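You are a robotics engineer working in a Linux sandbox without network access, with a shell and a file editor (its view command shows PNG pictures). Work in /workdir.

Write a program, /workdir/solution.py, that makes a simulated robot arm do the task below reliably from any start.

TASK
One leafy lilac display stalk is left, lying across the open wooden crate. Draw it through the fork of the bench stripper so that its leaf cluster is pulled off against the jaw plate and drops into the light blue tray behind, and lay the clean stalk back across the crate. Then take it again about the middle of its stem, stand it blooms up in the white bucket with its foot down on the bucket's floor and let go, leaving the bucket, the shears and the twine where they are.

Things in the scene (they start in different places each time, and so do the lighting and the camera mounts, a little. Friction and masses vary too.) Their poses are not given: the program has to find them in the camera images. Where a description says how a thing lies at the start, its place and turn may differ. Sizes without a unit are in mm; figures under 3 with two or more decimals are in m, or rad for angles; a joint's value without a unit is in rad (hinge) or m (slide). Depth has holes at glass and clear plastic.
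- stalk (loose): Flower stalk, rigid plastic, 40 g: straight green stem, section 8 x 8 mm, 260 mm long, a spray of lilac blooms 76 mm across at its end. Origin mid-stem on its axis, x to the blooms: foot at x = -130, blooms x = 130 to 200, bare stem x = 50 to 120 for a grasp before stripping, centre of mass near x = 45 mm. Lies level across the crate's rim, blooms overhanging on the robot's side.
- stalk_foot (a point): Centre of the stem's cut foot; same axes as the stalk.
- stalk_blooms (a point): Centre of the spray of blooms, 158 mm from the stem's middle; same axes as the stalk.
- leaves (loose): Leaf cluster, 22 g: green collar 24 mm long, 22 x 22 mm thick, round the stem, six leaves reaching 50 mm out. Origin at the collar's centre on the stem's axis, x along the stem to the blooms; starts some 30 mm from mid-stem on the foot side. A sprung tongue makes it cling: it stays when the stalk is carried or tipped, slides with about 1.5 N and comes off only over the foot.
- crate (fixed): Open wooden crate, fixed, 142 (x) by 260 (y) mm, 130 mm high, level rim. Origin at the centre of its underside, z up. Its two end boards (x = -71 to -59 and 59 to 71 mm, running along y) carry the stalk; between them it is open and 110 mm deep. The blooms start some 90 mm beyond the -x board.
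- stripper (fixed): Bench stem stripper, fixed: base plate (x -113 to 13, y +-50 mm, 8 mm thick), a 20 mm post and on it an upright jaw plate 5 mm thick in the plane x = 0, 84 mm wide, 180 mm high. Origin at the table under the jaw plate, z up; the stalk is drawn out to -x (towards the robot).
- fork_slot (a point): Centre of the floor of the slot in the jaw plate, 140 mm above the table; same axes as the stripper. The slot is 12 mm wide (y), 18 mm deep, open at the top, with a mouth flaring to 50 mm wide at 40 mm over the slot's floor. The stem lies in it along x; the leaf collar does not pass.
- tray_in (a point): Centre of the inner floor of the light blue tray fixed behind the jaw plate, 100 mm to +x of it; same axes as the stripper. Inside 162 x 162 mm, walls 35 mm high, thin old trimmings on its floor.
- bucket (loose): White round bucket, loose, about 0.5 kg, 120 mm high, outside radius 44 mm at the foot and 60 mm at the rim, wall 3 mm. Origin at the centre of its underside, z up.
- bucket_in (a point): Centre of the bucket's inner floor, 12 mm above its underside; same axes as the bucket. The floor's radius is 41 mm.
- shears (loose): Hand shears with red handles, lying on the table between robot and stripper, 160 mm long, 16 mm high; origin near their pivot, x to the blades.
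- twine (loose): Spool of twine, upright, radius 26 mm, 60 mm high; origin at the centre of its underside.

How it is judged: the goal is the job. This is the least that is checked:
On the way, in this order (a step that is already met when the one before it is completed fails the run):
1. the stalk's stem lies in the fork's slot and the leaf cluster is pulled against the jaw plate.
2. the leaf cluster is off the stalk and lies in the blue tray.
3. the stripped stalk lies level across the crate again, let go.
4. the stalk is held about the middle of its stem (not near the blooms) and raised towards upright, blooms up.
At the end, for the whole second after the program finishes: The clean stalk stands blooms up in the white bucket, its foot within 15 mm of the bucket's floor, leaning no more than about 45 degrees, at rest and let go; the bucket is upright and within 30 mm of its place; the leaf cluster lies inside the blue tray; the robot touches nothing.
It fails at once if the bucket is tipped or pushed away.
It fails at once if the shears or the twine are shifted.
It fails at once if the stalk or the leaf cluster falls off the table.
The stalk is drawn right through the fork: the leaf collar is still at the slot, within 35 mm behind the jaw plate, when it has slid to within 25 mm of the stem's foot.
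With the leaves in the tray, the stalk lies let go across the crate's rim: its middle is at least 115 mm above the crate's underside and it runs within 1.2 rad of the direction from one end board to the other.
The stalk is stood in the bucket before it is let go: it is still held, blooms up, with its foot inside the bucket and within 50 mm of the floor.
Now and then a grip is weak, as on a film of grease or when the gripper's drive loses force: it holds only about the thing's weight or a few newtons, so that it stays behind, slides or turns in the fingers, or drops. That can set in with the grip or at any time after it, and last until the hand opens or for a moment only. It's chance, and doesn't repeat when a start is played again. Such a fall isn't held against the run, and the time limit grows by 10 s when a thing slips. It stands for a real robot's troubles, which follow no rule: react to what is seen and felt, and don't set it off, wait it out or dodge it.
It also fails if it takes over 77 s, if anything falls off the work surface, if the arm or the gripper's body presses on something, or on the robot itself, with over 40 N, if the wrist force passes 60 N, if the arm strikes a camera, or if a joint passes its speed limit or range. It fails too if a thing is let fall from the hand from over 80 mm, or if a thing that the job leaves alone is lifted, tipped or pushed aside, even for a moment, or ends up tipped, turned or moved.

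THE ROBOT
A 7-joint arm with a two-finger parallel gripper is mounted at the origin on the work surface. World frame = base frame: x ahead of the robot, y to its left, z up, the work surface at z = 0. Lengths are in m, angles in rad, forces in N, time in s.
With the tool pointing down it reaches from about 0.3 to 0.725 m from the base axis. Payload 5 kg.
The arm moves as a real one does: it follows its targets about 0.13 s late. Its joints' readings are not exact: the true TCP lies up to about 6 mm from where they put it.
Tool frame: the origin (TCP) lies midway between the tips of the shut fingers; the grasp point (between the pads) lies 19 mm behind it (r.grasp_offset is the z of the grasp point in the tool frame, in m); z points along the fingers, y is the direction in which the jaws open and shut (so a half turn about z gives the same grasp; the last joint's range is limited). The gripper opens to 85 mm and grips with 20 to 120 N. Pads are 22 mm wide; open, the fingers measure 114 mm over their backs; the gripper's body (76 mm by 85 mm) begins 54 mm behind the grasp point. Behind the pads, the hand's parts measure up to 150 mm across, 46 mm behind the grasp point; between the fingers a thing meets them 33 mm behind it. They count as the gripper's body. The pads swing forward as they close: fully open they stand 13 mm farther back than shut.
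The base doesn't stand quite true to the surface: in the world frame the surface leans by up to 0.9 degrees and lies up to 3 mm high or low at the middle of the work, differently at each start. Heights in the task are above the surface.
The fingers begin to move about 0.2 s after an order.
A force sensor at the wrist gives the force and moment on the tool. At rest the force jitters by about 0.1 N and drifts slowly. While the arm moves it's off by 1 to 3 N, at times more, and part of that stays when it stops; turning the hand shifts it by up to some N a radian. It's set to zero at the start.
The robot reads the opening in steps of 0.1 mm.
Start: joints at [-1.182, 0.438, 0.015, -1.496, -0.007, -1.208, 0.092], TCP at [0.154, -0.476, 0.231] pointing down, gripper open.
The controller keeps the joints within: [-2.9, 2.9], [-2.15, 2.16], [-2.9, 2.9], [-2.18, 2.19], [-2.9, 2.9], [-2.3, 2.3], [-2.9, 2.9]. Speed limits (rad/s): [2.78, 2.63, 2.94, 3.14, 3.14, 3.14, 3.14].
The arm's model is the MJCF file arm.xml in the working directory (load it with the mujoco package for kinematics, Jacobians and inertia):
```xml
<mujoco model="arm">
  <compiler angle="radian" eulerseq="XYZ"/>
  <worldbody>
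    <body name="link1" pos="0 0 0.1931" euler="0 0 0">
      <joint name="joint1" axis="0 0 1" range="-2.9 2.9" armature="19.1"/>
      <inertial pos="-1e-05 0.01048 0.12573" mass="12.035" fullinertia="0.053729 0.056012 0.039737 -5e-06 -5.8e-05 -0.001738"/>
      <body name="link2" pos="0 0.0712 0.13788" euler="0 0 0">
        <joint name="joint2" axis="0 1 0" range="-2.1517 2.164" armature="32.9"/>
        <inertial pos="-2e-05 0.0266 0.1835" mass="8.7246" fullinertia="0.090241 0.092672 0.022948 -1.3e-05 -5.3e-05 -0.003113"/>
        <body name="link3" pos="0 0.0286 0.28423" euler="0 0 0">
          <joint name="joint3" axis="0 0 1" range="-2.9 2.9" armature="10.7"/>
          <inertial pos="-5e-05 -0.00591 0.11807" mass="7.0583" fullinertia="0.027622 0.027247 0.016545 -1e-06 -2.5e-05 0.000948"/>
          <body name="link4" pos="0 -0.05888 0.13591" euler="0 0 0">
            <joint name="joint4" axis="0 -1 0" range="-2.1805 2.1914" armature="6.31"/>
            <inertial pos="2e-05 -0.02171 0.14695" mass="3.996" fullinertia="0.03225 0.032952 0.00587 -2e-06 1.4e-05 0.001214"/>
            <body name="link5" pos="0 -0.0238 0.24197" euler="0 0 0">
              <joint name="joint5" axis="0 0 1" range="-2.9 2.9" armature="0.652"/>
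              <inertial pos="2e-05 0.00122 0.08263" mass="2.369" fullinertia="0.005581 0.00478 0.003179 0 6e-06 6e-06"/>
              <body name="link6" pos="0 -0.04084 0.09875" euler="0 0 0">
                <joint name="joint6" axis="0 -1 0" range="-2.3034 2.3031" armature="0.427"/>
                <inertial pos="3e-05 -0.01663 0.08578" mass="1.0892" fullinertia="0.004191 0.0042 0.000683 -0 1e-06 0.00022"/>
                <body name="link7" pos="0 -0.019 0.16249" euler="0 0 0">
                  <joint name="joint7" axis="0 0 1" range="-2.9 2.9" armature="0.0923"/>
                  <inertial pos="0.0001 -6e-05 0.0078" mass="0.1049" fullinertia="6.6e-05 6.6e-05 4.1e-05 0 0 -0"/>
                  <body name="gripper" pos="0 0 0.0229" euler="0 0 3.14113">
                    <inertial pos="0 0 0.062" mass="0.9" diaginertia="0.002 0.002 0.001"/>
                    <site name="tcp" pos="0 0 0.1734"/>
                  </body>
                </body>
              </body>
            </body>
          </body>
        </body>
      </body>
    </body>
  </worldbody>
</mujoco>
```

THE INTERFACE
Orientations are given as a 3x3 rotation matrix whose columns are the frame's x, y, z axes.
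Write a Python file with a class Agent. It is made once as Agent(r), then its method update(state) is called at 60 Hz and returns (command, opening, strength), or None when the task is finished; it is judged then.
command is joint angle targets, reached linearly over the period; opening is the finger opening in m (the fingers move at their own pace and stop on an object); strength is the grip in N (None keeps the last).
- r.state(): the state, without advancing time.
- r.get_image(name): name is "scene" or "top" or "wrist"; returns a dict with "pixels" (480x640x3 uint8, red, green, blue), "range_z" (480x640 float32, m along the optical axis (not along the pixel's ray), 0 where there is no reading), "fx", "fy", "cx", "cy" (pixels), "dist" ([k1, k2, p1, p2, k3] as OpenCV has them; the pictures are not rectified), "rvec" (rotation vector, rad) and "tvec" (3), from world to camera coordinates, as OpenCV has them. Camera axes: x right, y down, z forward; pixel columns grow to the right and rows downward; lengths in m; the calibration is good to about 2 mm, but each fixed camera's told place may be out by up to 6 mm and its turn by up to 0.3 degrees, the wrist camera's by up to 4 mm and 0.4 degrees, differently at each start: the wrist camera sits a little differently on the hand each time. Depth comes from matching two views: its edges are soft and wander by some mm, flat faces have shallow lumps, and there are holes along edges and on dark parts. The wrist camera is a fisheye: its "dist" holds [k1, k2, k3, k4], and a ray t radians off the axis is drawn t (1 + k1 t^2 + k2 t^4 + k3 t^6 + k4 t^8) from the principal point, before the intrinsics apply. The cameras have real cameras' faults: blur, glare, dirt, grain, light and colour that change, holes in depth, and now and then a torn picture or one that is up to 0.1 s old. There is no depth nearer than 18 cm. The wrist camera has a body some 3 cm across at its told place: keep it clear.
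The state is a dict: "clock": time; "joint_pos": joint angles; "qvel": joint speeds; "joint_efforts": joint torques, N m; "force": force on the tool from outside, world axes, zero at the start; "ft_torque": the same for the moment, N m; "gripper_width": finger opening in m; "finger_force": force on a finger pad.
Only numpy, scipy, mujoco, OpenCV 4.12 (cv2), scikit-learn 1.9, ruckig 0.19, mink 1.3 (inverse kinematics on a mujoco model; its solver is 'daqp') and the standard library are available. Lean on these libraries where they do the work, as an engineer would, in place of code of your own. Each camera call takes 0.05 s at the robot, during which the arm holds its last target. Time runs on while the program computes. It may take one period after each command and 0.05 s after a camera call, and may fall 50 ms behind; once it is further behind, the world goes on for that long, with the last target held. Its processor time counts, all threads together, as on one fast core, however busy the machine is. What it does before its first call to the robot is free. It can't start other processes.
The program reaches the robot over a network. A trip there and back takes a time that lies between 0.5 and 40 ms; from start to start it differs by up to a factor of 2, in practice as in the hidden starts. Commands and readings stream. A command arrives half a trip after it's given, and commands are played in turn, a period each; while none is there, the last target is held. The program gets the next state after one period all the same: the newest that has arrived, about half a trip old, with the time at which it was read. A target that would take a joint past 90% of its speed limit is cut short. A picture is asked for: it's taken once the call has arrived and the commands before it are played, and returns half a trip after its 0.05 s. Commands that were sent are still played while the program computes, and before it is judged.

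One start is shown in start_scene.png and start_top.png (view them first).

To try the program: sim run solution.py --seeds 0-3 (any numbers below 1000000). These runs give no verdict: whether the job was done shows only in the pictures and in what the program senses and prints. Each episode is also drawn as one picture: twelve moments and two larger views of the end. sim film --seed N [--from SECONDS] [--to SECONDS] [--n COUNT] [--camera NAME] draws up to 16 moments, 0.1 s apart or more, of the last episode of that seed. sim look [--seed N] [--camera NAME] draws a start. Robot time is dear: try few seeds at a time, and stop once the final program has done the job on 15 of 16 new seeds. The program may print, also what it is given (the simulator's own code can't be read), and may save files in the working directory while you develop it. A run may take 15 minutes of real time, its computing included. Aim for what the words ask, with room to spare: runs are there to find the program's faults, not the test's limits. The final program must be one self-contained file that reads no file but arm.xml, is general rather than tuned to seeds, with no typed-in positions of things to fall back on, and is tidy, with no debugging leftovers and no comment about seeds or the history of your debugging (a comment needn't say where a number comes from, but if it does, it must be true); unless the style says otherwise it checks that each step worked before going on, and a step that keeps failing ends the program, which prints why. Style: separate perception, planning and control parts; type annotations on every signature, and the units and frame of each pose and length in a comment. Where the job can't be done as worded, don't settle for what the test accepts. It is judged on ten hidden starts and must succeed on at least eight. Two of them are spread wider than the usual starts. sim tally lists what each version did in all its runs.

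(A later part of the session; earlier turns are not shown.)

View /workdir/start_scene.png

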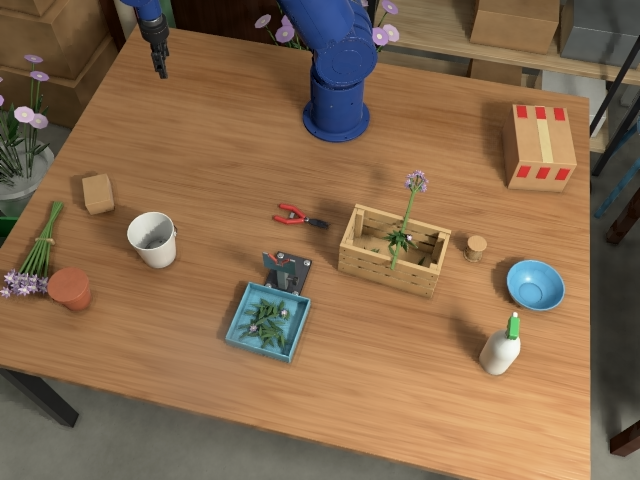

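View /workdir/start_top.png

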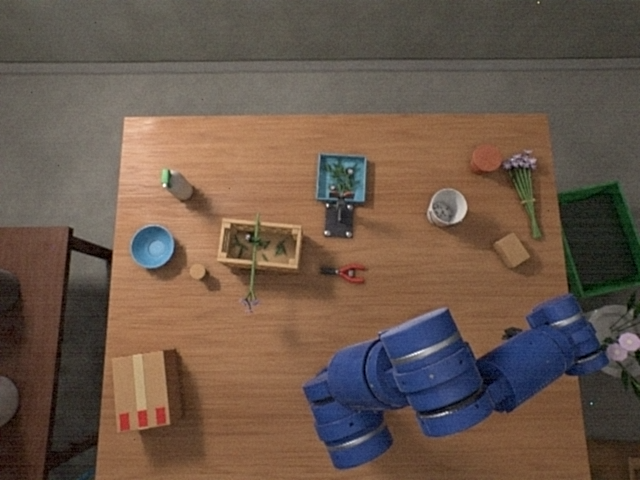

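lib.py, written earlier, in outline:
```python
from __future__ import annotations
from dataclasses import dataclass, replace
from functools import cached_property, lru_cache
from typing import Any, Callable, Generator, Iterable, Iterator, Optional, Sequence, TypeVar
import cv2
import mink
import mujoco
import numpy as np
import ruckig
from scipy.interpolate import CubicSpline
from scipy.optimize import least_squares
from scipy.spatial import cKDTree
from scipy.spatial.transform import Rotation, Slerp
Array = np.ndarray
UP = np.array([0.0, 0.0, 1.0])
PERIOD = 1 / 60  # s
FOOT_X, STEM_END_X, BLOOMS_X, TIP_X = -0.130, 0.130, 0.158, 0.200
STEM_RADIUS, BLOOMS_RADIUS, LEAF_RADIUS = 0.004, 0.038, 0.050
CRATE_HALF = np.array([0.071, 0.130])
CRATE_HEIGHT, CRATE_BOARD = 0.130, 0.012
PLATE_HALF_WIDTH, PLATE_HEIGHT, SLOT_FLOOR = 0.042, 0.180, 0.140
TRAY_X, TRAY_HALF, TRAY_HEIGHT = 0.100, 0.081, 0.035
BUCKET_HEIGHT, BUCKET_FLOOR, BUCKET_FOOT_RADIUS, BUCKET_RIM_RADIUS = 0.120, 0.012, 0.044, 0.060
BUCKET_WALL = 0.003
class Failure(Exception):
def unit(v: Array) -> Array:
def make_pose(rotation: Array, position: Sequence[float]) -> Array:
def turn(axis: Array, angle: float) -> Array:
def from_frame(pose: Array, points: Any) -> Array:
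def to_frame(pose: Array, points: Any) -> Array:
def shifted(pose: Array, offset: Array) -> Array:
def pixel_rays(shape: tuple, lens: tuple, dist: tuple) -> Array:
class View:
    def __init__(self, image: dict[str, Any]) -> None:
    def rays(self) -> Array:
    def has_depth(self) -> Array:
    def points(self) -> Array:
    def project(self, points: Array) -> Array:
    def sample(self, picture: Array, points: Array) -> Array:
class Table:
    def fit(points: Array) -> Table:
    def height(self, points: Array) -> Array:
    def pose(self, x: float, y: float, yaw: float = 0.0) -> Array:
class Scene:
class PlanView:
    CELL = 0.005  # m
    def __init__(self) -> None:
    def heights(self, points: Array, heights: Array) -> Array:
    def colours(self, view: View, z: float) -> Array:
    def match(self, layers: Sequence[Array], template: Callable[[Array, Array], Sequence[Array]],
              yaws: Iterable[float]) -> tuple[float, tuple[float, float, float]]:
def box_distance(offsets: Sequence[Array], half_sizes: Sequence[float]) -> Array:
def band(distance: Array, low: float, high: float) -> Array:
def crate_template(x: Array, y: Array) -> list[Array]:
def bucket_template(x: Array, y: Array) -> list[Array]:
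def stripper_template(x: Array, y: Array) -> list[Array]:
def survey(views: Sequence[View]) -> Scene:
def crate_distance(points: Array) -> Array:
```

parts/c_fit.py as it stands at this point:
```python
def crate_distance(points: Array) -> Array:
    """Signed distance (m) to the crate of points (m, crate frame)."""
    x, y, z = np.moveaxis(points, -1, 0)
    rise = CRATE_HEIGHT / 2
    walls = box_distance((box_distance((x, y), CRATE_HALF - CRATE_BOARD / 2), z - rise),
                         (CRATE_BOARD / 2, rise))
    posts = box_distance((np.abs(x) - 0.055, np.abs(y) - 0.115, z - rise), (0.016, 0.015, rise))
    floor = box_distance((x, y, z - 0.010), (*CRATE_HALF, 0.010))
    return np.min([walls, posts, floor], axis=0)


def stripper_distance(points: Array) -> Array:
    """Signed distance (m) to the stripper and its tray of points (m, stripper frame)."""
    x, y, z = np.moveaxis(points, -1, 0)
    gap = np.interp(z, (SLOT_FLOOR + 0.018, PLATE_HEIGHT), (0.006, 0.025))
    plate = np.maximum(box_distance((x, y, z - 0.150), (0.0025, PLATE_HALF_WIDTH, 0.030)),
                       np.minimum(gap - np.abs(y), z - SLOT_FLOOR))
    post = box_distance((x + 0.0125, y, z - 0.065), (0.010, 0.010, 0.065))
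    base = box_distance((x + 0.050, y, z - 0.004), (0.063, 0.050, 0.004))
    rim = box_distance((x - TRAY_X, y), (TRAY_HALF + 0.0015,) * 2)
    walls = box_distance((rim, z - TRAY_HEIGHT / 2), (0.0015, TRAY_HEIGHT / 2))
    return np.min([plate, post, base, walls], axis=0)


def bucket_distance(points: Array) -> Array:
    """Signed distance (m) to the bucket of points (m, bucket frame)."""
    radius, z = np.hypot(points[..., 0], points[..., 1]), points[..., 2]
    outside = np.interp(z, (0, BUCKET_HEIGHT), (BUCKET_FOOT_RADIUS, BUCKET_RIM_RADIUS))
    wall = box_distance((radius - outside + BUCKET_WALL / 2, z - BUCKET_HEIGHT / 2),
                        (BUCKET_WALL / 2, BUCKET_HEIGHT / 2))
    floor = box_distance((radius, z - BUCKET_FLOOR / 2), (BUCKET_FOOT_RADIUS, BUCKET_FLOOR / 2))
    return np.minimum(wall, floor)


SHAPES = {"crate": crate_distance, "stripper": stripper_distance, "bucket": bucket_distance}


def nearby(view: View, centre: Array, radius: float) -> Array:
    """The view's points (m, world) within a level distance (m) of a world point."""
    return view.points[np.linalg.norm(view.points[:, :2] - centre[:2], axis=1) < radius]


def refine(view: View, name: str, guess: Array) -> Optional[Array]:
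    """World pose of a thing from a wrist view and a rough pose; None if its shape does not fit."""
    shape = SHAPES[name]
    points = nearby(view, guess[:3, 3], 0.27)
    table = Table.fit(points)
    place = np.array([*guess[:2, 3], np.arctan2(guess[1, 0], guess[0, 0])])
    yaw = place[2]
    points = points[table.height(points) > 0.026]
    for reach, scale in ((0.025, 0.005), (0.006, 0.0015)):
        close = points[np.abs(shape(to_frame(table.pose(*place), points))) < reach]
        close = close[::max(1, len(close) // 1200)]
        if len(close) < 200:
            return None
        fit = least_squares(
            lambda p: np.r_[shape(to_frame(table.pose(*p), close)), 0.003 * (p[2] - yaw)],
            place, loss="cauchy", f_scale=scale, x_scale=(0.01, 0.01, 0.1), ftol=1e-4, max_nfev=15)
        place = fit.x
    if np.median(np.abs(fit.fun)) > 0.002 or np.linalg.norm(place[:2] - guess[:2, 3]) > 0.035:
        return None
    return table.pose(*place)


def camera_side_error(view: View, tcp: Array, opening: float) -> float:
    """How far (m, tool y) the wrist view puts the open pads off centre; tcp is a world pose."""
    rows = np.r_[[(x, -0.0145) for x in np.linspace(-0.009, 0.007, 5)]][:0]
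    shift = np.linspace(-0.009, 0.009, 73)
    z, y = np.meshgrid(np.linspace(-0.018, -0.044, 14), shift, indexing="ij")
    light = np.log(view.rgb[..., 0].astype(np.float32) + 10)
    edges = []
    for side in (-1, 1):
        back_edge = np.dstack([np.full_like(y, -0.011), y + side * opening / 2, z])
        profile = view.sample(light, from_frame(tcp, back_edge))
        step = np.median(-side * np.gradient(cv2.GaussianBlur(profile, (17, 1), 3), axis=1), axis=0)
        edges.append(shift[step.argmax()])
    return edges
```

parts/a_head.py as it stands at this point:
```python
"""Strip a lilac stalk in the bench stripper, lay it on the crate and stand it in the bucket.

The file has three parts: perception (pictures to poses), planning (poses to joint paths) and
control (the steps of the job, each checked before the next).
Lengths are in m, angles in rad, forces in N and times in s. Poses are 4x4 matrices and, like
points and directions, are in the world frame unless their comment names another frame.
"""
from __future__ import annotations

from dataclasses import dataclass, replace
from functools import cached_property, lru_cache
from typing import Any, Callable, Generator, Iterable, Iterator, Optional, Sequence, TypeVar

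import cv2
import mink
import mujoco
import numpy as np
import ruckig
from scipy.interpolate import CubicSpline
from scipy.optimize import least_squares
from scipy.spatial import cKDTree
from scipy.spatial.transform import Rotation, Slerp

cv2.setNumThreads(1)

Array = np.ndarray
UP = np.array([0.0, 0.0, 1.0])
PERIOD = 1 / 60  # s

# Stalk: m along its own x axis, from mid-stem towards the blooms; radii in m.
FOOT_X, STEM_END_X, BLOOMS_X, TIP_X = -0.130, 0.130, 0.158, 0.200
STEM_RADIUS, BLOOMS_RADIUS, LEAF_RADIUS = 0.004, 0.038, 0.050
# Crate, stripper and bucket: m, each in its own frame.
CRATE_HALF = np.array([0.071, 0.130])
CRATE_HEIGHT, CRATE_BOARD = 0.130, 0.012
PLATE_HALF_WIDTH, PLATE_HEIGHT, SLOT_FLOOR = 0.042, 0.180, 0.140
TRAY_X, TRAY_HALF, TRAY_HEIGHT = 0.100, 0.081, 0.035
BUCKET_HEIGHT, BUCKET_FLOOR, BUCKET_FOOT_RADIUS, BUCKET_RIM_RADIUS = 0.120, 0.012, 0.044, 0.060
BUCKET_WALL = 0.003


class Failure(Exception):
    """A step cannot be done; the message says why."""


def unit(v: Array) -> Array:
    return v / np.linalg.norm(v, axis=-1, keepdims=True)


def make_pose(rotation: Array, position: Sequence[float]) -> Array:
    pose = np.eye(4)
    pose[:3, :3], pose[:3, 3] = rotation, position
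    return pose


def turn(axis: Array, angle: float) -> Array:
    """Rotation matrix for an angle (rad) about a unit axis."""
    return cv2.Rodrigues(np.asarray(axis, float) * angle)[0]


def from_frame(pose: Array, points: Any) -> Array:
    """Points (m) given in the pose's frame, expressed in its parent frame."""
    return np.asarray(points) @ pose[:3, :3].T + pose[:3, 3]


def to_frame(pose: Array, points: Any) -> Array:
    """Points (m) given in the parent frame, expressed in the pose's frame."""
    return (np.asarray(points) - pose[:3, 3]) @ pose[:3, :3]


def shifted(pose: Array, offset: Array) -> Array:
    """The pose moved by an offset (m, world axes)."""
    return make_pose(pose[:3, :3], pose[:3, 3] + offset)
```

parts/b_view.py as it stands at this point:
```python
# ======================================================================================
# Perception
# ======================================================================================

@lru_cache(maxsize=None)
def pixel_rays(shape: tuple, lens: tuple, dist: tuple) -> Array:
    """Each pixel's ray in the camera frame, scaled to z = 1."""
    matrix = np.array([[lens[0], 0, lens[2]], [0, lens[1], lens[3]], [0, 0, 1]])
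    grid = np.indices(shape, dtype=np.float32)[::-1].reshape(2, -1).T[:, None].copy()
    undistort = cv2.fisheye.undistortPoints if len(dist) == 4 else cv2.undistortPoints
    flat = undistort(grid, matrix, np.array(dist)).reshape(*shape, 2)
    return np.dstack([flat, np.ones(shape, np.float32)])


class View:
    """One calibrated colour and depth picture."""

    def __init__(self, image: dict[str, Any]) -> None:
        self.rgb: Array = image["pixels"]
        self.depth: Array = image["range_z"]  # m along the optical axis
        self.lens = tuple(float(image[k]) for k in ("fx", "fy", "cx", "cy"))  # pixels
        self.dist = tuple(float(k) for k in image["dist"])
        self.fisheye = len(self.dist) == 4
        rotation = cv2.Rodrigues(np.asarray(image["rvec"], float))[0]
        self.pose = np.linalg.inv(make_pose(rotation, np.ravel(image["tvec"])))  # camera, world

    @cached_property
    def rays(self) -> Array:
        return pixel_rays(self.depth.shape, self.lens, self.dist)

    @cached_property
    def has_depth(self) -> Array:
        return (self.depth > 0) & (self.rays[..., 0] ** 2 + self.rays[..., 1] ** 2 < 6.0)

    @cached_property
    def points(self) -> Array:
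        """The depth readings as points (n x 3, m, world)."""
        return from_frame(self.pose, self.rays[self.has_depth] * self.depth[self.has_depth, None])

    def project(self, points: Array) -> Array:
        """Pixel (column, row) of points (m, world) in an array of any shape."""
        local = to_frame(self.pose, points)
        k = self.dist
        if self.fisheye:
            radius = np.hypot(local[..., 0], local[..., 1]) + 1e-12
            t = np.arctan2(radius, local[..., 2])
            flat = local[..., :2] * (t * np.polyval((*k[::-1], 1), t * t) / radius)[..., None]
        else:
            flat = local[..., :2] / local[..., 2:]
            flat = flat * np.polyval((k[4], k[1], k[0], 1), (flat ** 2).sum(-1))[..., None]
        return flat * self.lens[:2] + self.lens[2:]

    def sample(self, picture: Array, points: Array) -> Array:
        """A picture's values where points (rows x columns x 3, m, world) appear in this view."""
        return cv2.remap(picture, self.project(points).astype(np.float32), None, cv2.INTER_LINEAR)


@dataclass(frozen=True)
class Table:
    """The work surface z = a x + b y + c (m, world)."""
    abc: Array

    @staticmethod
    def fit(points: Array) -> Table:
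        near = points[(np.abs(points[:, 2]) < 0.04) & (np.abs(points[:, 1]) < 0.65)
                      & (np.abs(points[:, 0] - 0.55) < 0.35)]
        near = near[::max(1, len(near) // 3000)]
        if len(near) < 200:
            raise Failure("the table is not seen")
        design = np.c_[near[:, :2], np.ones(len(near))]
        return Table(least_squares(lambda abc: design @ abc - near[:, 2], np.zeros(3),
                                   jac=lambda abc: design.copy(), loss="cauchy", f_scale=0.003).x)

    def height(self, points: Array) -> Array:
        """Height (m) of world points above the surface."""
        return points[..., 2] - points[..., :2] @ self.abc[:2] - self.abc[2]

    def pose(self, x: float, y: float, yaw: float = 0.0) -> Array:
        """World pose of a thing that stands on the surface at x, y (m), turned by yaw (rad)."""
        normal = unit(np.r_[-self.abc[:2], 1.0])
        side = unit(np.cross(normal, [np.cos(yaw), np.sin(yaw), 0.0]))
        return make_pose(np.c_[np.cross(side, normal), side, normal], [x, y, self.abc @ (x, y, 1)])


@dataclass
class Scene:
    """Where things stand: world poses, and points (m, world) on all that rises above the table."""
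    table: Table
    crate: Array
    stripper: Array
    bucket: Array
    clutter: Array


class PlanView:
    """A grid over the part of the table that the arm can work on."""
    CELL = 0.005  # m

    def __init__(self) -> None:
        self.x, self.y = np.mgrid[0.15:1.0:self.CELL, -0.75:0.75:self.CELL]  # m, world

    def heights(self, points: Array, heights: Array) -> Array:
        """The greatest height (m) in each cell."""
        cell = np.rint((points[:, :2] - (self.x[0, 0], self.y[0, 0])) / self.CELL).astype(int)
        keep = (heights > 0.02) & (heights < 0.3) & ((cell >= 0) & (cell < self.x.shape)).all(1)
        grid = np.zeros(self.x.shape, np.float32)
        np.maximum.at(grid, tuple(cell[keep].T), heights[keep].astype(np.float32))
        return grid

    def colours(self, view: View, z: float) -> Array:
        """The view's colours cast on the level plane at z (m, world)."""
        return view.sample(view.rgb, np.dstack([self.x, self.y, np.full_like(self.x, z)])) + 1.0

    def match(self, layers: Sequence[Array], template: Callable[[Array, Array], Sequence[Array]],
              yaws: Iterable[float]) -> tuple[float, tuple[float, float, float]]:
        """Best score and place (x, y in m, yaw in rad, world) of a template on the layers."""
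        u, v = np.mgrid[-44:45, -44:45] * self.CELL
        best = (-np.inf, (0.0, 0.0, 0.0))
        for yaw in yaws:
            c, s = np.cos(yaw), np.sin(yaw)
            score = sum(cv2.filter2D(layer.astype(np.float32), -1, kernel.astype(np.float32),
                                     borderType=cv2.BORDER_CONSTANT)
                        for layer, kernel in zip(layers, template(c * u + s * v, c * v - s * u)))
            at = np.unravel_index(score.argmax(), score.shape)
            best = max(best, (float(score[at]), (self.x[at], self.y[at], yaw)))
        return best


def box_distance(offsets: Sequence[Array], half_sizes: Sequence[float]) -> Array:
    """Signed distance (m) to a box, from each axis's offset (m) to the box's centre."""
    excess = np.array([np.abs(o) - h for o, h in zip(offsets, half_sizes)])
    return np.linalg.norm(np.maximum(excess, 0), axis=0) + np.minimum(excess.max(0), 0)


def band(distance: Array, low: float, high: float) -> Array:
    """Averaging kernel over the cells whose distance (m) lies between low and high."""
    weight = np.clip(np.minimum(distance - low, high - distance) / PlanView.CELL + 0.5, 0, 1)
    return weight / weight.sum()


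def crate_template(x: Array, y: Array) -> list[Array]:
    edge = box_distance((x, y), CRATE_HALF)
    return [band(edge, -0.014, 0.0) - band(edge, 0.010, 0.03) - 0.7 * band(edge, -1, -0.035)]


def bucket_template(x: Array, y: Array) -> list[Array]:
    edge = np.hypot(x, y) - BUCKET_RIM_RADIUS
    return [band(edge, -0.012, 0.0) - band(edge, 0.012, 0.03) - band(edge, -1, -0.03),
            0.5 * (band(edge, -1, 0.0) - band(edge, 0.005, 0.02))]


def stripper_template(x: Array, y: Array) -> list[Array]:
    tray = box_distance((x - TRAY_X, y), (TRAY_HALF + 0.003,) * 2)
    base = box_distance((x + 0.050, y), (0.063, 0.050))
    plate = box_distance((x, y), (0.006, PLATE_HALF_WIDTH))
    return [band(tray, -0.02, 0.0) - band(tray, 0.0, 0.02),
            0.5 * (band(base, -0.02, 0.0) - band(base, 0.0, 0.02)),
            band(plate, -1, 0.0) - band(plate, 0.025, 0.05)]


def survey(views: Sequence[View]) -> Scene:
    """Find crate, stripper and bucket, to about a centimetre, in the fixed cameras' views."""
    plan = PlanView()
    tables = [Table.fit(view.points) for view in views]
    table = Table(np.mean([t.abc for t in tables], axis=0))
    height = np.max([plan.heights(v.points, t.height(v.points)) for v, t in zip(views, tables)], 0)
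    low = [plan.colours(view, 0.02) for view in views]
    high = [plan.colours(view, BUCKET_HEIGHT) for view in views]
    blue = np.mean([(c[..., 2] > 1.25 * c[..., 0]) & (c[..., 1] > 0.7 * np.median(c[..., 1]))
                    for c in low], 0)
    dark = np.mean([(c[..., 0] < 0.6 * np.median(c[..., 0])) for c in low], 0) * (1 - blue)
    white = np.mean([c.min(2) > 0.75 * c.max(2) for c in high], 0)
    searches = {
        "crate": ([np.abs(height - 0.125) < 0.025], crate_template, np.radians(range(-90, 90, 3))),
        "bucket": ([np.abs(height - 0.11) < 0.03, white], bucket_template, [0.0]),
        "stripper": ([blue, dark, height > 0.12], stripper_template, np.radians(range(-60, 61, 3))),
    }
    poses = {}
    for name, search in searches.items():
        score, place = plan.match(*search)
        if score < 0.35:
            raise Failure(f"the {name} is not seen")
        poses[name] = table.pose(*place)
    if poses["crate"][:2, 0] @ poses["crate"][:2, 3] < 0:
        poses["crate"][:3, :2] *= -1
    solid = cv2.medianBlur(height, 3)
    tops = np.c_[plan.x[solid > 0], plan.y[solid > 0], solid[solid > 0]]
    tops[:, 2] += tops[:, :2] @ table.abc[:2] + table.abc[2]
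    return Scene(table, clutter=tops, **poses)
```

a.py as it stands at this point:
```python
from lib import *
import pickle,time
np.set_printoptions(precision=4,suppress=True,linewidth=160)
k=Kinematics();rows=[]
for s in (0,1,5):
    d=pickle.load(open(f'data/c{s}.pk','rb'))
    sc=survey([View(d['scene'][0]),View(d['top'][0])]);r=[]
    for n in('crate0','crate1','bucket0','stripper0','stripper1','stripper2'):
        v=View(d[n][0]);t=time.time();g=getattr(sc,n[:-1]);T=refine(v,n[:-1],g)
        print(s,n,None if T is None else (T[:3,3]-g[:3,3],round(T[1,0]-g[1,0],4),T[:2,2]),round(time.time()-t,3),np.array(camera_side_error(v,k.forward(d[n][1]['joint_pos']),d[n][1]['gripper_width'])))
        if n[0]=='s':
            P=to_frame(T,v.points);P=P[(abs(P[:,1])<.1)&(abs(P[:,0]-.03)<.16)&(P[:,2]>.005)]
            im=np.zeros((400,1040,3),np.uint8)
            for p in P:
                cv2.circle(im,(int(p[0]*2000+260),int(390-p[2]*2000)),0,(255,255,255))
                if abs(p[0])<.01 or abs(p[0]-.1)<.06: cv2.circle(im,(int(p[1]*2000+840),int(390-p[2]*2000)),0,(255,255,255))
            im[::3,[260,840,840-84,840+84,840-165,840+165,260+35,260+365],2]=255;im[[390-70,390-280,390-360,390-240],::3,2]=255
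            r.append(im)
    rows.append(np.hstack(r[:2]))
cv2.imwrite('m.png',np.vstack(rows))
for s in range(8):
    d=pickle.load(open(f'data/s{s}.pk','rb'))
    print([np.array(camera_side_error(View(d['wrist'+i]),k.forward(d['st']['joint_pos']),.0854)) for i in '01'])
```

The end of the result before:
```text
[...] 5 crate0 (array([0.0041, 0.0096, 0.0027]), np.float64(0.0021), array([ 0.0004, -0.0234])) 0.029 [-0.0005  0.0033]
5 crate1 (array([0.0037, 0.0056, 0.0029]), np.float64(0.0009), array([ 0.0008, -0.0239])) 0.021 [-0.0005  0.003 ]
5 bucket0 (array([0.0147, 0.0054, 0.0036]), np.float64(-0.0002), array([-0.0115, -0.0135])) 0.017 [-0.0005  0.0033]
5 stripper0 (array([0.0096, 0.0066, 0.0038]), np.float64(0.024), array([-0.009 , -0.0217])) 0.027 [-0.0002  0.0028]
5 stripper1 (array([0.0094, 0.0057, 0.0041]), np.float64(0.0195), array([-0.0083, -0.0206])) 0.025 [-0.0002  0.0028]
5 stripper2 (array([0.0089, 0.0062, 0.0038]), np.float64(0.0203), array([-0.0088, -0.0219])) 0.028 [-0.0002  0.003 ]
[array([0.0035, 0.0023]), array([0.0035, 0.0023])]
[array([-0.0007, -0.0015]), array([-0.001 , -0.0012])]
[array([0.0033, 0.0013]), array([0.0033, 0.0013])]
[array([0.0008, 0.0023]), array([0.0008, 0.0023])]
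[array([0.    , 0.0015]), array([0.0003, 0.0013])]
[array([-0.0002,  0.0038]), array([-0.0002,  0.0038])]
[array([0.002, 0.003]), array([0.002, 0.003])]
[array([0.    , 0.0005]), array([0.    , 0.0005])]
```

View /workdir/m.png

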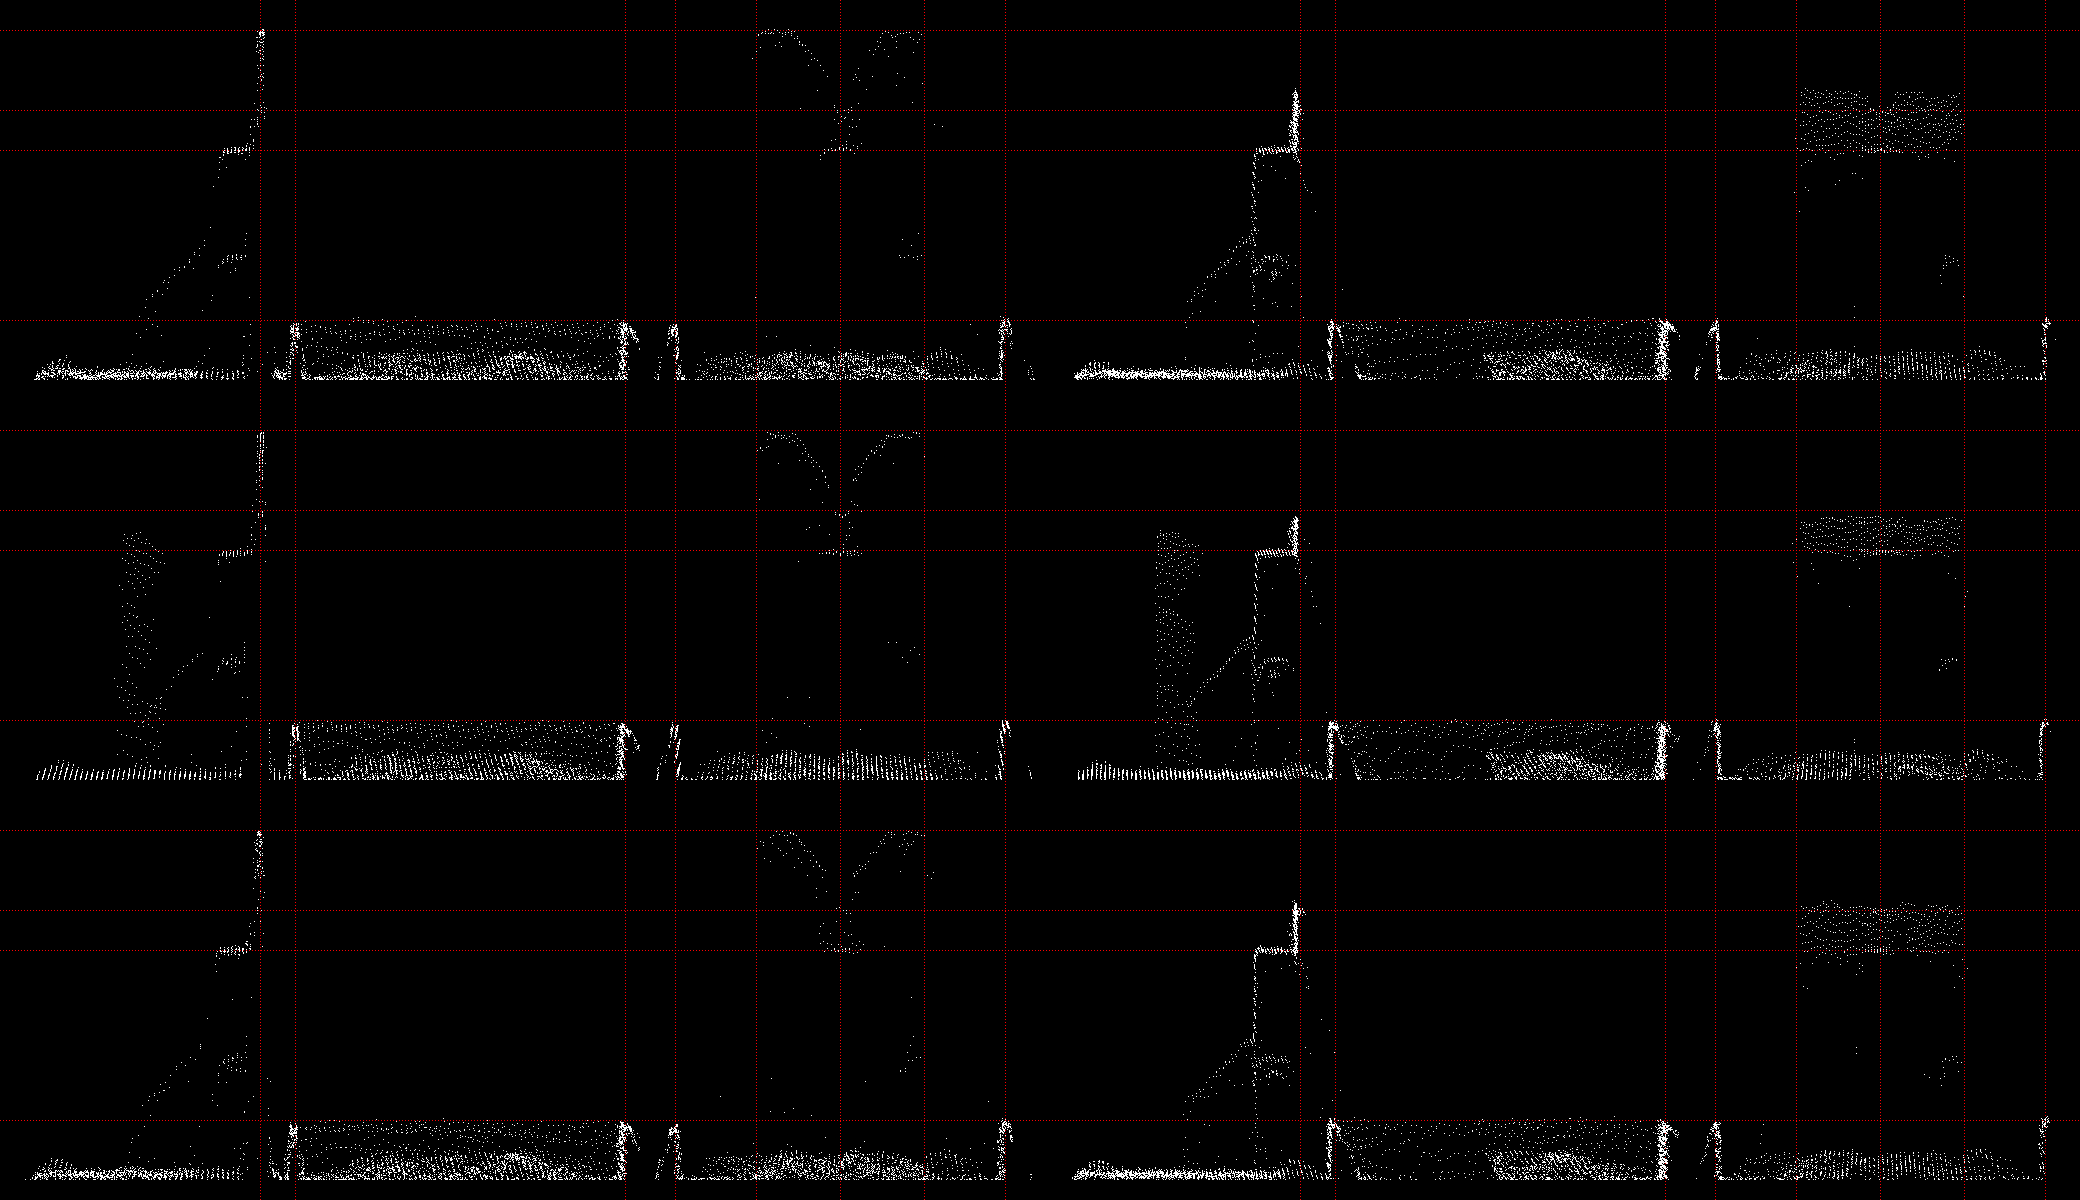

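```bash
cd /workdir; python3 - <<'E'
s=open('parts/c_fit.py').read()
s=s.replace("""    post = box_distance((x + 0.0125, y, z - 0.065), (0.010, 0.010, 0.065))
""","""    post = box_distance((x + 0.010, y, z - 0.060), (0.010, 0.010, 0.060))
""")
s=s[:s.index('def camera_side_error')]+'''def camera_side_error(view: View, tcp: Array, opening: float) -> float:
    """How far (m, tool y) a wrist view puts the fully open pads off centre.

    tcp is the hand's world pose and opening (m) the gap between the pads.
    """
    shift = np.linspace(-0.009, 0.009, 73)
    z, y = np.meshgrid(np.linspace(-0.018, -0.044, 14), shift, indexing="ij")
    light = np.log(view.rgb[..., 0].astype(np.float32) + 10)
    edges = []
    for side in (-1, 1):
        far_edge = np.dstack([np.full_like(y, -PAD_HALF_WIDTH), y + side * opening / 2, z])
        profile = cv2.GaussianBlur(view.sample(light, from_frame(tcp, far_edge)), (17, 1), 3)
        edges.append(shift[np.median(-side * np.gradient(profile, axis=1), axis=0).argmax()])
    return float(np.mean(edges))


'''
open('parts/c_fit.py','w').write(s)
s=open('parts/a_head.py').read()
s=s.replace("BUCKET_WALL = 0.003\n","BUCKET_WALL = 0.003\n# Hand: m.\nPAD_HALF_WIDTH, FULL_OPENING, PART_OPENING = 0.011, 0.085, 0.040\n")
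open('parts/a_head.py','w').write(s)
E
cat > parts/d_stalk.py <<'E'
@dataclass(frozen=True)
class Stalk:
    """A stalk's mid-stem point (m) and its unit axis towards the blooms, in the world frame."""
    middle: Array
    axis: Array

    def at(self, x: Any) -> Array:
        """World points (m) on the axis, at x (m, stalk frame)."""
        return self.middle + np.multiply.outer(x, self.axis)

    def split(self, points: Array) -> tuple[Array, Array]:
        """World points' places (m) along the axis and their distances (m) from it."""
        along = (points - self.middle) @ self.axis
        return along, np.linalg.norm(points - self.at(along), axis=-1)

    def pose(self, roll: float = 0.0) -> Array:
        """World pose of the stalk, with its z axis rolled (rad) away from upwards."""
        side = unit(np.cross(UP, self.axis))
        rotation = np.c_[self.axis, side, np.cross(self.axis, side)]
        return make_pose(turn(self.axis, roll) @ rotation, self.middle)


def loose_points(view: View, scene: Scene, centre: Array) -> Array:
    """Thinned points (m, world) round a world point that are not table or a modelled thing."""
    points = nearby(view, centre, 0.36)
    points = points[scene.table.height(points) > 0.005]
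    cells = np.floor(points / 0.004).astype(np.int64) @ (1 << 24, 1 << 12, 1)
    _, index, counts = np.unique(cells, return_inverse=True, return_counts=True)
    points = np.stack([np.bincount(index, column) / counts for column in points.T], axis=1)
    for name, shape in SHAPES.items():
        points = points[shape(to_frame(getattr(scene, name), points)) > 0.004]
    return points


def thin_lines(points: Array) -> Iterator[Stalk]:
    """Straight thin runs among world points (m), longest first; their ends are not yet known."""
    if len(points) < 30:
        return
    patches = points[cKDTree(points).query(points, 20)[1]]
    patches = patches - patches.mean(1, keepdims=True)
    spread, axes = np.linalg.eigh(patches.transpose(0, 2, 1) @ patches)
    is_thin = spread[:, 1] < 0.3 * spread[:, 2]
    thin, heading = points[is_thin], axes[is_thin, :, 2]
    random = np.random.default_rng(0)
    for _ in range(6):
        if len(thin) < 20:
            return
        a, b = random.integers(len(thin), size=(2, 8000))
        chord = unit(thin[b] - thin[a] + 1e-9)
        usable = np.flatnonzero((np.abs((chord * heading[a]).sum(1)) > 0.96)
                                & (np.abs((chord * heading[b]).sum(1)) > 0.96)
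                                & (np.linalg.norm(thin[b] - thin[a], axis=1) > 0.04))[:80]
        on_line = max(((Stalk(thin[a[i]], chord[i]).split(thin)[1] < 0.006)
                       & (np.abs(heading @ chord[i]) > 0.9) for i in usable),
                      key=np.sum, default=np.zeros(len(thin), bool))
        if on_line.sum() < 20:
            return
        fit = cv2.fitLine(thin[on_line], cv2.DIST_L2, 0, 1e-4, 1e-4).ravel().astype(float)
        line = Stalk(fit[3:], unit(fit[:3]))
        yield line
        rest = line.split(thin)[1] > 0.008
        thin, heading = thin[rest], heading[rest]


def find_stalk(points: Array, eye: Array) -> Optional[Stalk]:
    """The stalk, a bare stem with a spray at one end, among points seen from eye (m, world)."""
    step = 0.005
    edges = np.arange(-0.45, 0.45, step)
    x = np.arange(FOOT_X - 0.03, TIP_X + 0.03, step) + step / 2
    stem, spray = (x > FOOT_X) & (x < STEM_END_X), (x > 0.140) & (x < 0.190)
    bare, beyond = (x > 0.02) & (x < STEM_END_X), (x < FOOT_X) | (x > TIP_X)
    best_score, best = 28.0, None
    for line in thin_lines(points):
        for way in (line, Stalk(line.middle, -line.axis)):
            along, off = way.split(points)
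            core = 1.0 * (np.histogram(along[off < 0.006], edges)[0] > 0)
            wide = 1.0 * (np.histogram(along[(off > 0.009) & (off < 0.035)], edges)[0] > 2)
            sprays = np.correlate(wide, 1.0 * spray)
            score = (np.correlate(core, 1.0 * stem - beyond) + sprays
                     - np.correlate(wide, 0.5 * (bare | (x > TIP_X)))) * (sprays >= 4)
            if score.max() > best_score:
                middle = np.median(edges[:len(score)][score == score.max()]) + step / 2 - x[0]
                best_score, best = score.max(), Stalk(way.at(middle), way.axis)
    if best is None:
        return None
    along, off = best.split(points)
    end = along[(off < 0.006) & (np.abs(along - FOOT_X) < 0.012)]
    middle = best.at(end.min() - 0.001 - FOOT_X if len(end) else 0.0)
    inwards = unit(np.cross(best.axis, np.cross(middle - eye, best.axis)))
    return Stalk(middle + 0.75 * STEM_RADIUS * inwards, best.axis)


def lies_across(stalk: Stalk, crate: Array) -> bool:
    """Whether the stalk lies level on both end boards of the crate (a world pose)."""
    foot, top = to_frame(crate, stalk.at(np.array([FOOT_X, STEM_END_X])))
    level = max(abs(foot[2] - CRATE_HEIGHT), abs(top[2] - CRATE_HEIGHT)) < 0.025
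    inner = CRATE_HALF[0] - CRATE_BOARD
    return bool(level and foot[0] > inner and top[0] < 0.01 - inner
                and abs(foot[1] + top[1]) / 2 < CRATE_HALF[1])


@dataclass(frozen=True)
class Hold:
    """How the stem lies between the pads, with its foot on the camera's side of the hand."""
    x: float  # m, stalk frame: the place on the stem that crosses the tool axis
    tilt: float  # rad: of the direction to the foot, from tool x towards tool z
    z: float = -0.015  # m, tool frame: where the stem crosses the tool axis

    def stalk_in_tool(self) -> Array:
        """The stalk's pose in the tool frame."""
        c, s = np.cos(self.tilt), np.sin(self.tilt)
        return make_pose(np.array([[-c, 0, s], [0, 1, 0], [-s, 0, -c]]),
                         (self.x * c, 0, self.z + self.x * s))

    def tcp_for(self, stalk_pose: Array) -> Array:
        """World pose of the TCP that gives the stalk this world pose."""
        return stalk_pose @ np.linalg.inv(self.stalk_in_tool())

    def stalk(self, tcp: Array) -> Stalk:
        """The stalk when the TCP has this world pose."""
        pose = tcp @ self.stalk_in_tool()
        return Stalk(pose[:3, 3], pose[:3, 0])


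E
cat > parts/f_plan.py <<'E'
def hand_spheres(opening: float) -> Array:
    """Spheres (x, y, z, radius; m, tool frame) that fill the hand as it closes from an opening."""
    half = opening / 2
    pads = [(x, s * y, z, 0.005) for x in (-0.006, 0.006) for s in (-1, 1)
            for y in (0.009, half + 0.007) for z in (-0.005, -0.015, -0.025, -0.035)]
    links = [(0, s * y, z, r) for s in (-1, 1) for y, z, r in (
        (half + 0.014, -0.048, 0.014), (0.035, -0.075, 0.02), (0.056, -0.078, 0.02))]
    body = [(x, y, -0.088, 0.015) for x in (-0.023, 0.023) for y in (-0.027, 0, 0.027)]
    wrist = [(0, 0, -z, r) for z, r in ((0.12, 0.045), (0.16, 0.045), (0.21, 0.055), (0.27, 0.06),
                                        (0.35, 0.08))]
    camera = [(0.068, 0.010, -0.144, 0.025)]
    return np.array(pads + links + body + wrist + camera)


def stalk_spheres(hold: Hold, leafy: bool) -> Array:
    """Spheres (x, y, z, radius; m, tool frame) round the held stalk."""
    parts = [(x, 0.008) for x in np.linspace(FOOT_X, STEM_END_X, 14)] + [(BLOOMS_X, 0.042)]
    parts += [(x, LEAF_RADIUS) for x in (-0.03, -0.07, -0.11) if leafy]
    x, radius = np.transpose(parts)
    return np.c_[hold.stalk(np.eye(4)).at(x), radius]


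def clearance(scene: Scene, poses: Sequence[Array], spheres: Array,
              others: Optional[cKDTree] = None) -> float:
    """Least gap (m) between tool spheres at world poses and the scene.

    others holds world points that stand in for the scene's clutter, if given.
    """
    centres = np.array([from_frame(pose, spheres[:, :3]) for pose in poses])
    gaps = [shape(to_frame(getattr(scene, name), centres)) for name, shape in SHAPES.items()]
    gaps.append(scene.table.height(centres))
    gaps.append((others or scene.clutter).query(centres, distance_upper_bound=0.12)[0])
    return float((np.min(gaps, axis=0) - spheres[:, 3]).min())


def pointing_down(position: Array, ahead: Array) -> Array:
    """World pose of a downward tool at a position (m), its camera side along a direction."""
    x = unit(np.r_[ahead[:2], 0.0])
    return make_pose(np.c_[x, np.cross(-UP, x), -UP], position)


def at_height(pose: Array, z: float) -> Array:
    """The world pose moved straight up or down to z (m, world)."""
    return shifted(pose, (z - pose[2, 3]) * UP)


def backed_off(pose: Array, distance: float) -> Array:
    """The TCP's world pose drawn back (m) along its fingers."""
    return shifted(pose, -distance * pose[:3, 2])


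class Planner:
    """Chooses grasps, placements and routes that the arm can reach without touching anything."""
    APPROACH = 0.05  # m, the last straight stretch to a grasp
    LEAN = np.radians(10)  # rad: the stalk is stood leaning away from the hand, just off the rim
    FOOT_OFFSET = 0.028  # m from the bucket's axis, to the side it leans to

    def __init__(self, kinematics: Kinematics, scene: Scene) -> None:
        self.kinematics, self.scene = kinematics, scene

    def legs(self, joints: Array, stops: Sequence[Array]) -> Optional[list[Array]]:
        """Joint paths (rad) from the given angles through world poses; None if out of reach."""
        paths = []
        for stop in stops:
            try:
                poses = straight(self.kinematics.forward(joints), stop)
                paths.append(self.kinematics.follow(joints, poses))
            except Unreachable:
                return None
            joints = paths[-1][-1]
        return paths

    def route(self, joints: Array, goal: Array, spheres: Array,
              then: Sequence[Array] = ()) -> Optional[list[Array]]:
        """World poses to stop at on a clear way to the goal, from which `then` can be reached."""
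        start = self.kinematics.forward(joints)
        margin = min(0.02, clearance(self.scene, [start, goal], spheres) - 0.003)
        top = max(start[2, 3], goal[2, 3])
        between = np.r_[(start[:2, 3] + goal[:2, 3]) / 2, max(top, 0.36)]
        options = [[goal], [at_height(goal if goal[2, 3] < top else start, top), goal]]
        options += [[at_height(start, z), at_height(goal, z), goal] for z in (0.3, 0.4) if z > top]
        options.append([at_height(start, between[2]), pointing_down(between, between),
                        at_height(goal, between[2]), goal])
        for stops in options:
            poses = [p for a, b in zip([start] + stops, stops) for p in straight(a, b)]
            if (clearance(self.scene, poses, spheres) > margin
                    and self.legs(joints, [*stops, *then])):
                return stops
        return None

    def grasp(self, joints: Array, stalk: Stalk, points: Array,
              holds: Sequence[Hold]) -> Optional[tuple[Hold, list[Array]]]:
        """The first of the holds that has room among the points (m, world), and the way to it."""
        others = cKDTree(points[stalk.split(points)[1] > 0.011])
        spheres = hand_spheres(PART_OPENING)
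        for margin, z in ((0.007, -0.015), (0.003, -0.011), (0.001, -0.006)):
            for roll in np.radians([0, 25, -25, 50, -50]):
                for hold in (replace(h, z=z) for h in holds):
                    tcp = hold.tcp_for(stalk.pose(roll))
                    way_in = [backed_off(tcp, d) for d in np.linspace(0, self.APPROACH, 3)]
                    if clearance(self.scene, way_in, spheres, others) > margin:
                        stops = self.route(joints, way_in[-1], spheres, [tcp])
                        if stops:
                            return hold, stops + [tcp]
        return None

    def laying(self, joints: Array, hold: Hold, leafy: bool) -> tuple[list[Array], Array]:
        """The way to above the crate, and the TCP's world pose with the stem on the rim.

        If the arm cannot bring a stalk that has turned in the fingers level, the rim does the rest.
        """
        crate, hand = self.scene.crate, hand_spheres(PART_OPENING)
        load = stalk_spheres(hold, leafy)
        for share in (1.0, 0.8, 0.6, 0.4, 0.2, 0.0):
            for middle in (0.033, 0.04, 0.025, 0.047, 0.018, 0.01, 0.003):
                stalk = Stalk(from_frame(crate, (middle, 0, CRATE_HEIGHT + STEM_RADIUS)),
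                              -crate[:3, 0])
                tcp = replace(hold, tilt=share * hold.tilt).tcp_for(stalk.pose())
                if clearance(self.scene, [tcp], hand) < 0.008:
                    continue
                lowest = (from_frame(tcp, load[:, :3])[:, 2] - load[:, 3]).min()
                above = shifted(tcp, max(0.085, stalk.middle[2] - lowest + 0.02) * UP)
                stops = self.route(joints, above, np.r_[hand, load], [tcp])
                if stops:
                    return stops, tcp
        raise Unreachable("there is no way to lay the stalk on the crate")

    def standing_pose(self, hold: Hold, heading: float, offset: float, rise: float) -> Array:
        """World pose of the TCP with the stalk leaning towards a heading (rad, world).

        Its foot is offset (m) that way from the bucket's axis, and rise (m) above the floor.
        """
        bucket = self.scene.bucket
        out = np.array([np.cos(heading), np.sin(heading), 0.0])
        axis = unit(np.cos(self.LEAN) * bucket[:3, 2] + np.sin(self.LEAN) * out)
        foot = from_frame(bucket, (0, 0, BUCKET_FLOOR + rise)) + offset * out
        return hold.tcp_for(Stalk(foot - FOOT_X * axis, axis).pose())

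    def standing(self, joints: Array, hold: Hold) -> tuple[list[Array], float]:
        """The easiest way to hold the stalk upright over the bucket, and its heading (rad)."""
        hand = hand_spheres(PART_OPENING)
        options = []
        for heading in np.radians(range(0, 360, 20)):
            above = self.standing_pose(hold, heading, 0.0, BUCKET_HEIGHT + 0.06)
            down = self.standing_pose(hold, heading, self.FOOT_OFFSET, 0.0)
            rest = [down, backed_off(down, 0.07)]
            paths = clearance(self.scene, rest, hand) > 0.008 and self.legs(joints, [above] + rest)
            if paths:
                travel = np.abs(np.diff(paths[0], axis=0)).sum(0).max()
                strain = np.maximum(np.abs(np.vstack(paths)) - Kinematics.LIMITS + 0.3, 0).max()
                options.append((travel + 5 * strain, heading, above, rest))
        for _, heading, above, rest in sorted(options, key=lambda option: option[0]):
            stops = self.route(joints, above, np.r_[hand, stalk_spheres(hold, False)], rest)
            if stops:
                return stops, heading
        raise Unreachable("there is no way to stand the stalk in the bucket")


E
python3 - <<'E'
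s=open('/workdir/parts/b_view.py').read()
s=s.replace("    clutter: Array\n","    clutter: cKDTree\n").replace("and points (m, world) on all that rises above the table","and points (m, world) on top of the other things")
s=s.replace("""    tops = np.c_[plan.x[solid > 0], plan.y[solid > 0], solid[solid > 0]]
""","""    tops = np.dstack([plan.x, plan.y, solid])[solid > 0.035]
""").replace("""    return Scene(table, clutter=tops, **poses)""","""    for name, shape in SHAPES.items():
        tops = tops[shape(to_frame(poses[name], tops)) > 0.035]
    x, y, z = to_frame(poses["crate"], tops).T
    on_crate = (box_distance((x + 0.06, y), (0.21, CRATE_HALF[1])) < 0) & ((z > 0.075) | (x > -0.07))
    return Scene(table, clutter=cKDTree(tops[~on_crate]), **poses)""")
open('/workdir/parts/b_view.py','w').write(s)
E
cat parts/[a-f]_*.py > lib.py
cat > a.py <<'E'
from lib import *
import pickle,time
np.set_printoptions(precision=4,suppress=True,linewidth=160)
k=Kinematics();rows=[]
for s in (0,1,5):
    d=pickle.load(open(f'data/c{s}.pk','rb'))
    sc=survey([View(d['scene'][0]),View(d['top'][0])]);r=[]
    sc.stripper=refine(View(d['stripper0'][0]),'stripper',sc.stripper)
    for n in('crate0','crate1','bucket0','stripper0','stripper1'):
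        v=View(d[n][0]);t=time.time();T=refine(v,'crate',sc.crate) if n[0]=='c' else None
        if T is not None: sc.crate=T
        c=v.pose[:3,3];sc.table=Table.fit(nearby(v,c,.3))
        P=loose_points(v,sc,c);st=find_stalk(P,c)
        print(s,n,len(P),st and (to_frame(sc.crate,st.middle),st.axis@sc.crate[:3,:3],lies_across(st,sc.crate)),round(time.time()-t,3))
for s in range(8):
    d=pickle.load(open(f'data/s{s}.pk','rb'));sc=survey([View(d['scene0']),View(d['top0'])]);pl=Planner(k,sc)
    st=Stalk(from_frame(sc.crate,(.033,0,.134)),-sc.crate[:3,0])
    for a in (40,32,25):
        h=Hold(.012,np.radians(a));T=h.tcp_for(st.pose())
        L=pl.legs(d['st']['joint_pos'],[pointing_down(st.middle,-st.axis),shifted(T,UP*.15),backed_off(T,.05),T,shifted(T,UP*.1)])
        if not L: print(s,a,'no');continue
        t=time.time()
        try:
            stops,hd=pl.standing(L[-1][-1],h);print(s,a,L[2][-1][3].round(2),len(stops),np.degrees(hd).round(),pl.legs(L[-1][-1],stops)[-1][-1],round(time.time()-t,2))
        except Failure as e: print(s,a,e)
E
python3 a.py
```

```text
0 crate0 2497 (array([-0.0273,  0.0214,  0.1344]), array([-0.9965, -0.0841, -0.0022]), True) 0.057
0 crate1 2144 (array([-0.0178,  0.0229,  0.1347]), array([-0.996 , -0.0886, -0.0065]), True) 0.048
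0 bucket0 3298 None 0.025
0 stripper0 2593 (array([-0.1452,  0.0135,  0.129 ]), array([0.9966, 0.0819, 0.004 ]), False) 0.029
0 stripper1 2203 None 0.026
1 crate0 3029 (array([-0.0376,  0.0143,  0.1334]), array([-0.9992,  0.0405,  0.0019]), True) 0.052
1 crate1 2365 None 0.045
1 bucket0 4316 None 0.032
1 stripper0 2374 None 0.027
1 stripper1 1880 (array([-0.0281,  0.0132,  0.1361]), array([-0.9991,  0.0401, -0.0112]), True) 0.024
5 crate0 3823 (array([-0.0289,  0.0075,  0.134 ]), array([-0.9999,  0.0141, -0.0047]), True) 0.059
5 crate1 2798 None 0.046
5 bucket0 4658 (array([ 0.3016, -1.0201,  0.034 ]), array([0.938 , 0.3456, 0.0278]), False) 0.035
5 stripper0 2461 None 0.023
5 stripper1 2091 None 0.029
0 40 -2.02 1 320.0 [ 0.6699  0.6883  0.4738 -1.1244 -0.9598 -1.6012 -1.2507] 0.1
0 32 -1.88 1 320.0 [ 0.7051  0.7101  0.4764 -1.2009 -1.0882 -1.6234 -1.1487] 0.1
0 25 -1.73 1 320.0 [ 0.7554  0.7436  0.437  -1.2442 -1.1779 -1.6433 -1.0739] 0.1
1 40 -2.01 1 60.0 [-0.8526  0.6993  0.3275 -0.9327  0.4857 -1.5436  1.5513] 0.1
1 32 -1.97 1 60.0 [-0.8688  0.7523  0.234  -0.9162  0.6697 -1.5815  1.4495] 0.1
1 25 -1.83 1 60.0 [-0.8931  0.8011  0.1842 -0.9114  0.808  -1.6186  1.375 ] 0.09
2 40 -2.01 1 320.0 [ 0.6493  0.7116  0.378  -1.0886 -0.9263 -1.5458 -1.3051] 0.1
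2 32 -1.84 1 320.0 [ 0.6623  0.7236  0.4189 -1.186  -1.0787 -1.5704 -1.1834] 0.1
2 25 -1.69 1 320.0 [ 0.7006  0.753   0.3985 -1.2402 -1.1804 -1.593  -1.0969] 0.09
3 40 -2.1 2 80.0 [-0.7025  0.834   0.0305 -0.6943  0.5991 -1.9752  1.1224] 0.1
3 32 -2.0 2 80.0 [-0.7749  0.8952  0.108  -0.6439  0.6661 -2.0447  1.153 ] 0.1
3 25 -1.88 2 60.0 [-0.8486  0.7696 -0.0158 -0.9921  0.896  -1.7883  1.1733] 0.1
4 40 -1.94 2 300.0 [ 0.6414  0.6636  0.6008 -1.2133 -0.9218 -1.7872 -0.9461] 0.11
4 32 -1.77 2 300.0 [ 0.7142  0.7204  0.5567 -1.2155 -1.0162 -1.8403 -0.9015] 0.11
4 25 -1.61 2 300.0 [ 0.7817  0.7768  0.4969 -1.2091 -1.0847 -1.88   -0.8734] 0.11
5 40 -1.88 1 40.0 [-0.8585  0.8096  0.1759 -0.7297  0.5655 -1.4765  1.7437] 0.11
5 32 -1.78 1 40.0 [-0.9124  0.8205  0.1471 -0.7915  0.7356 -1.453   1.6286] 0.11
5 25 -1.67 1 20.0 [-0.8816  0.6463  0.0126 -1.2127  1.0192 -1.0645  1.5615] 0.12
6 40 -1.84 1 300.0 [ 0.634   0.8243  0.4847 -0.8949 -0.9823 -1.78   -1.1729] 0.11
6 32 -1.71 1 320.0 [ 0.6465  0.6467  0.4071 -1.3508 -1.0823 -1.4406 -1.1802] 0.11
6 25 -1.58 1 320.0 [ 0.7012  0.6768  0.3646 -1.4052 -1.1852 -1.4566 -1.0779] 0.1
7 40 -1.96 1 60.0 [-0.7568  0.8446  0.3352 -0.629   0.4676 -1.6891  1.6208] 0.09
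7 32 -1.85 1 60.0 [-0.8144  0.8747  0.3299 -0.6528  0.603  -1.6877  1.5601] 0.09
7 25 -1.72 1 60.0 [-0.8554  0.9105  0.3194 -0.667   0.721  -1.6964  1.5074] 0.09
```

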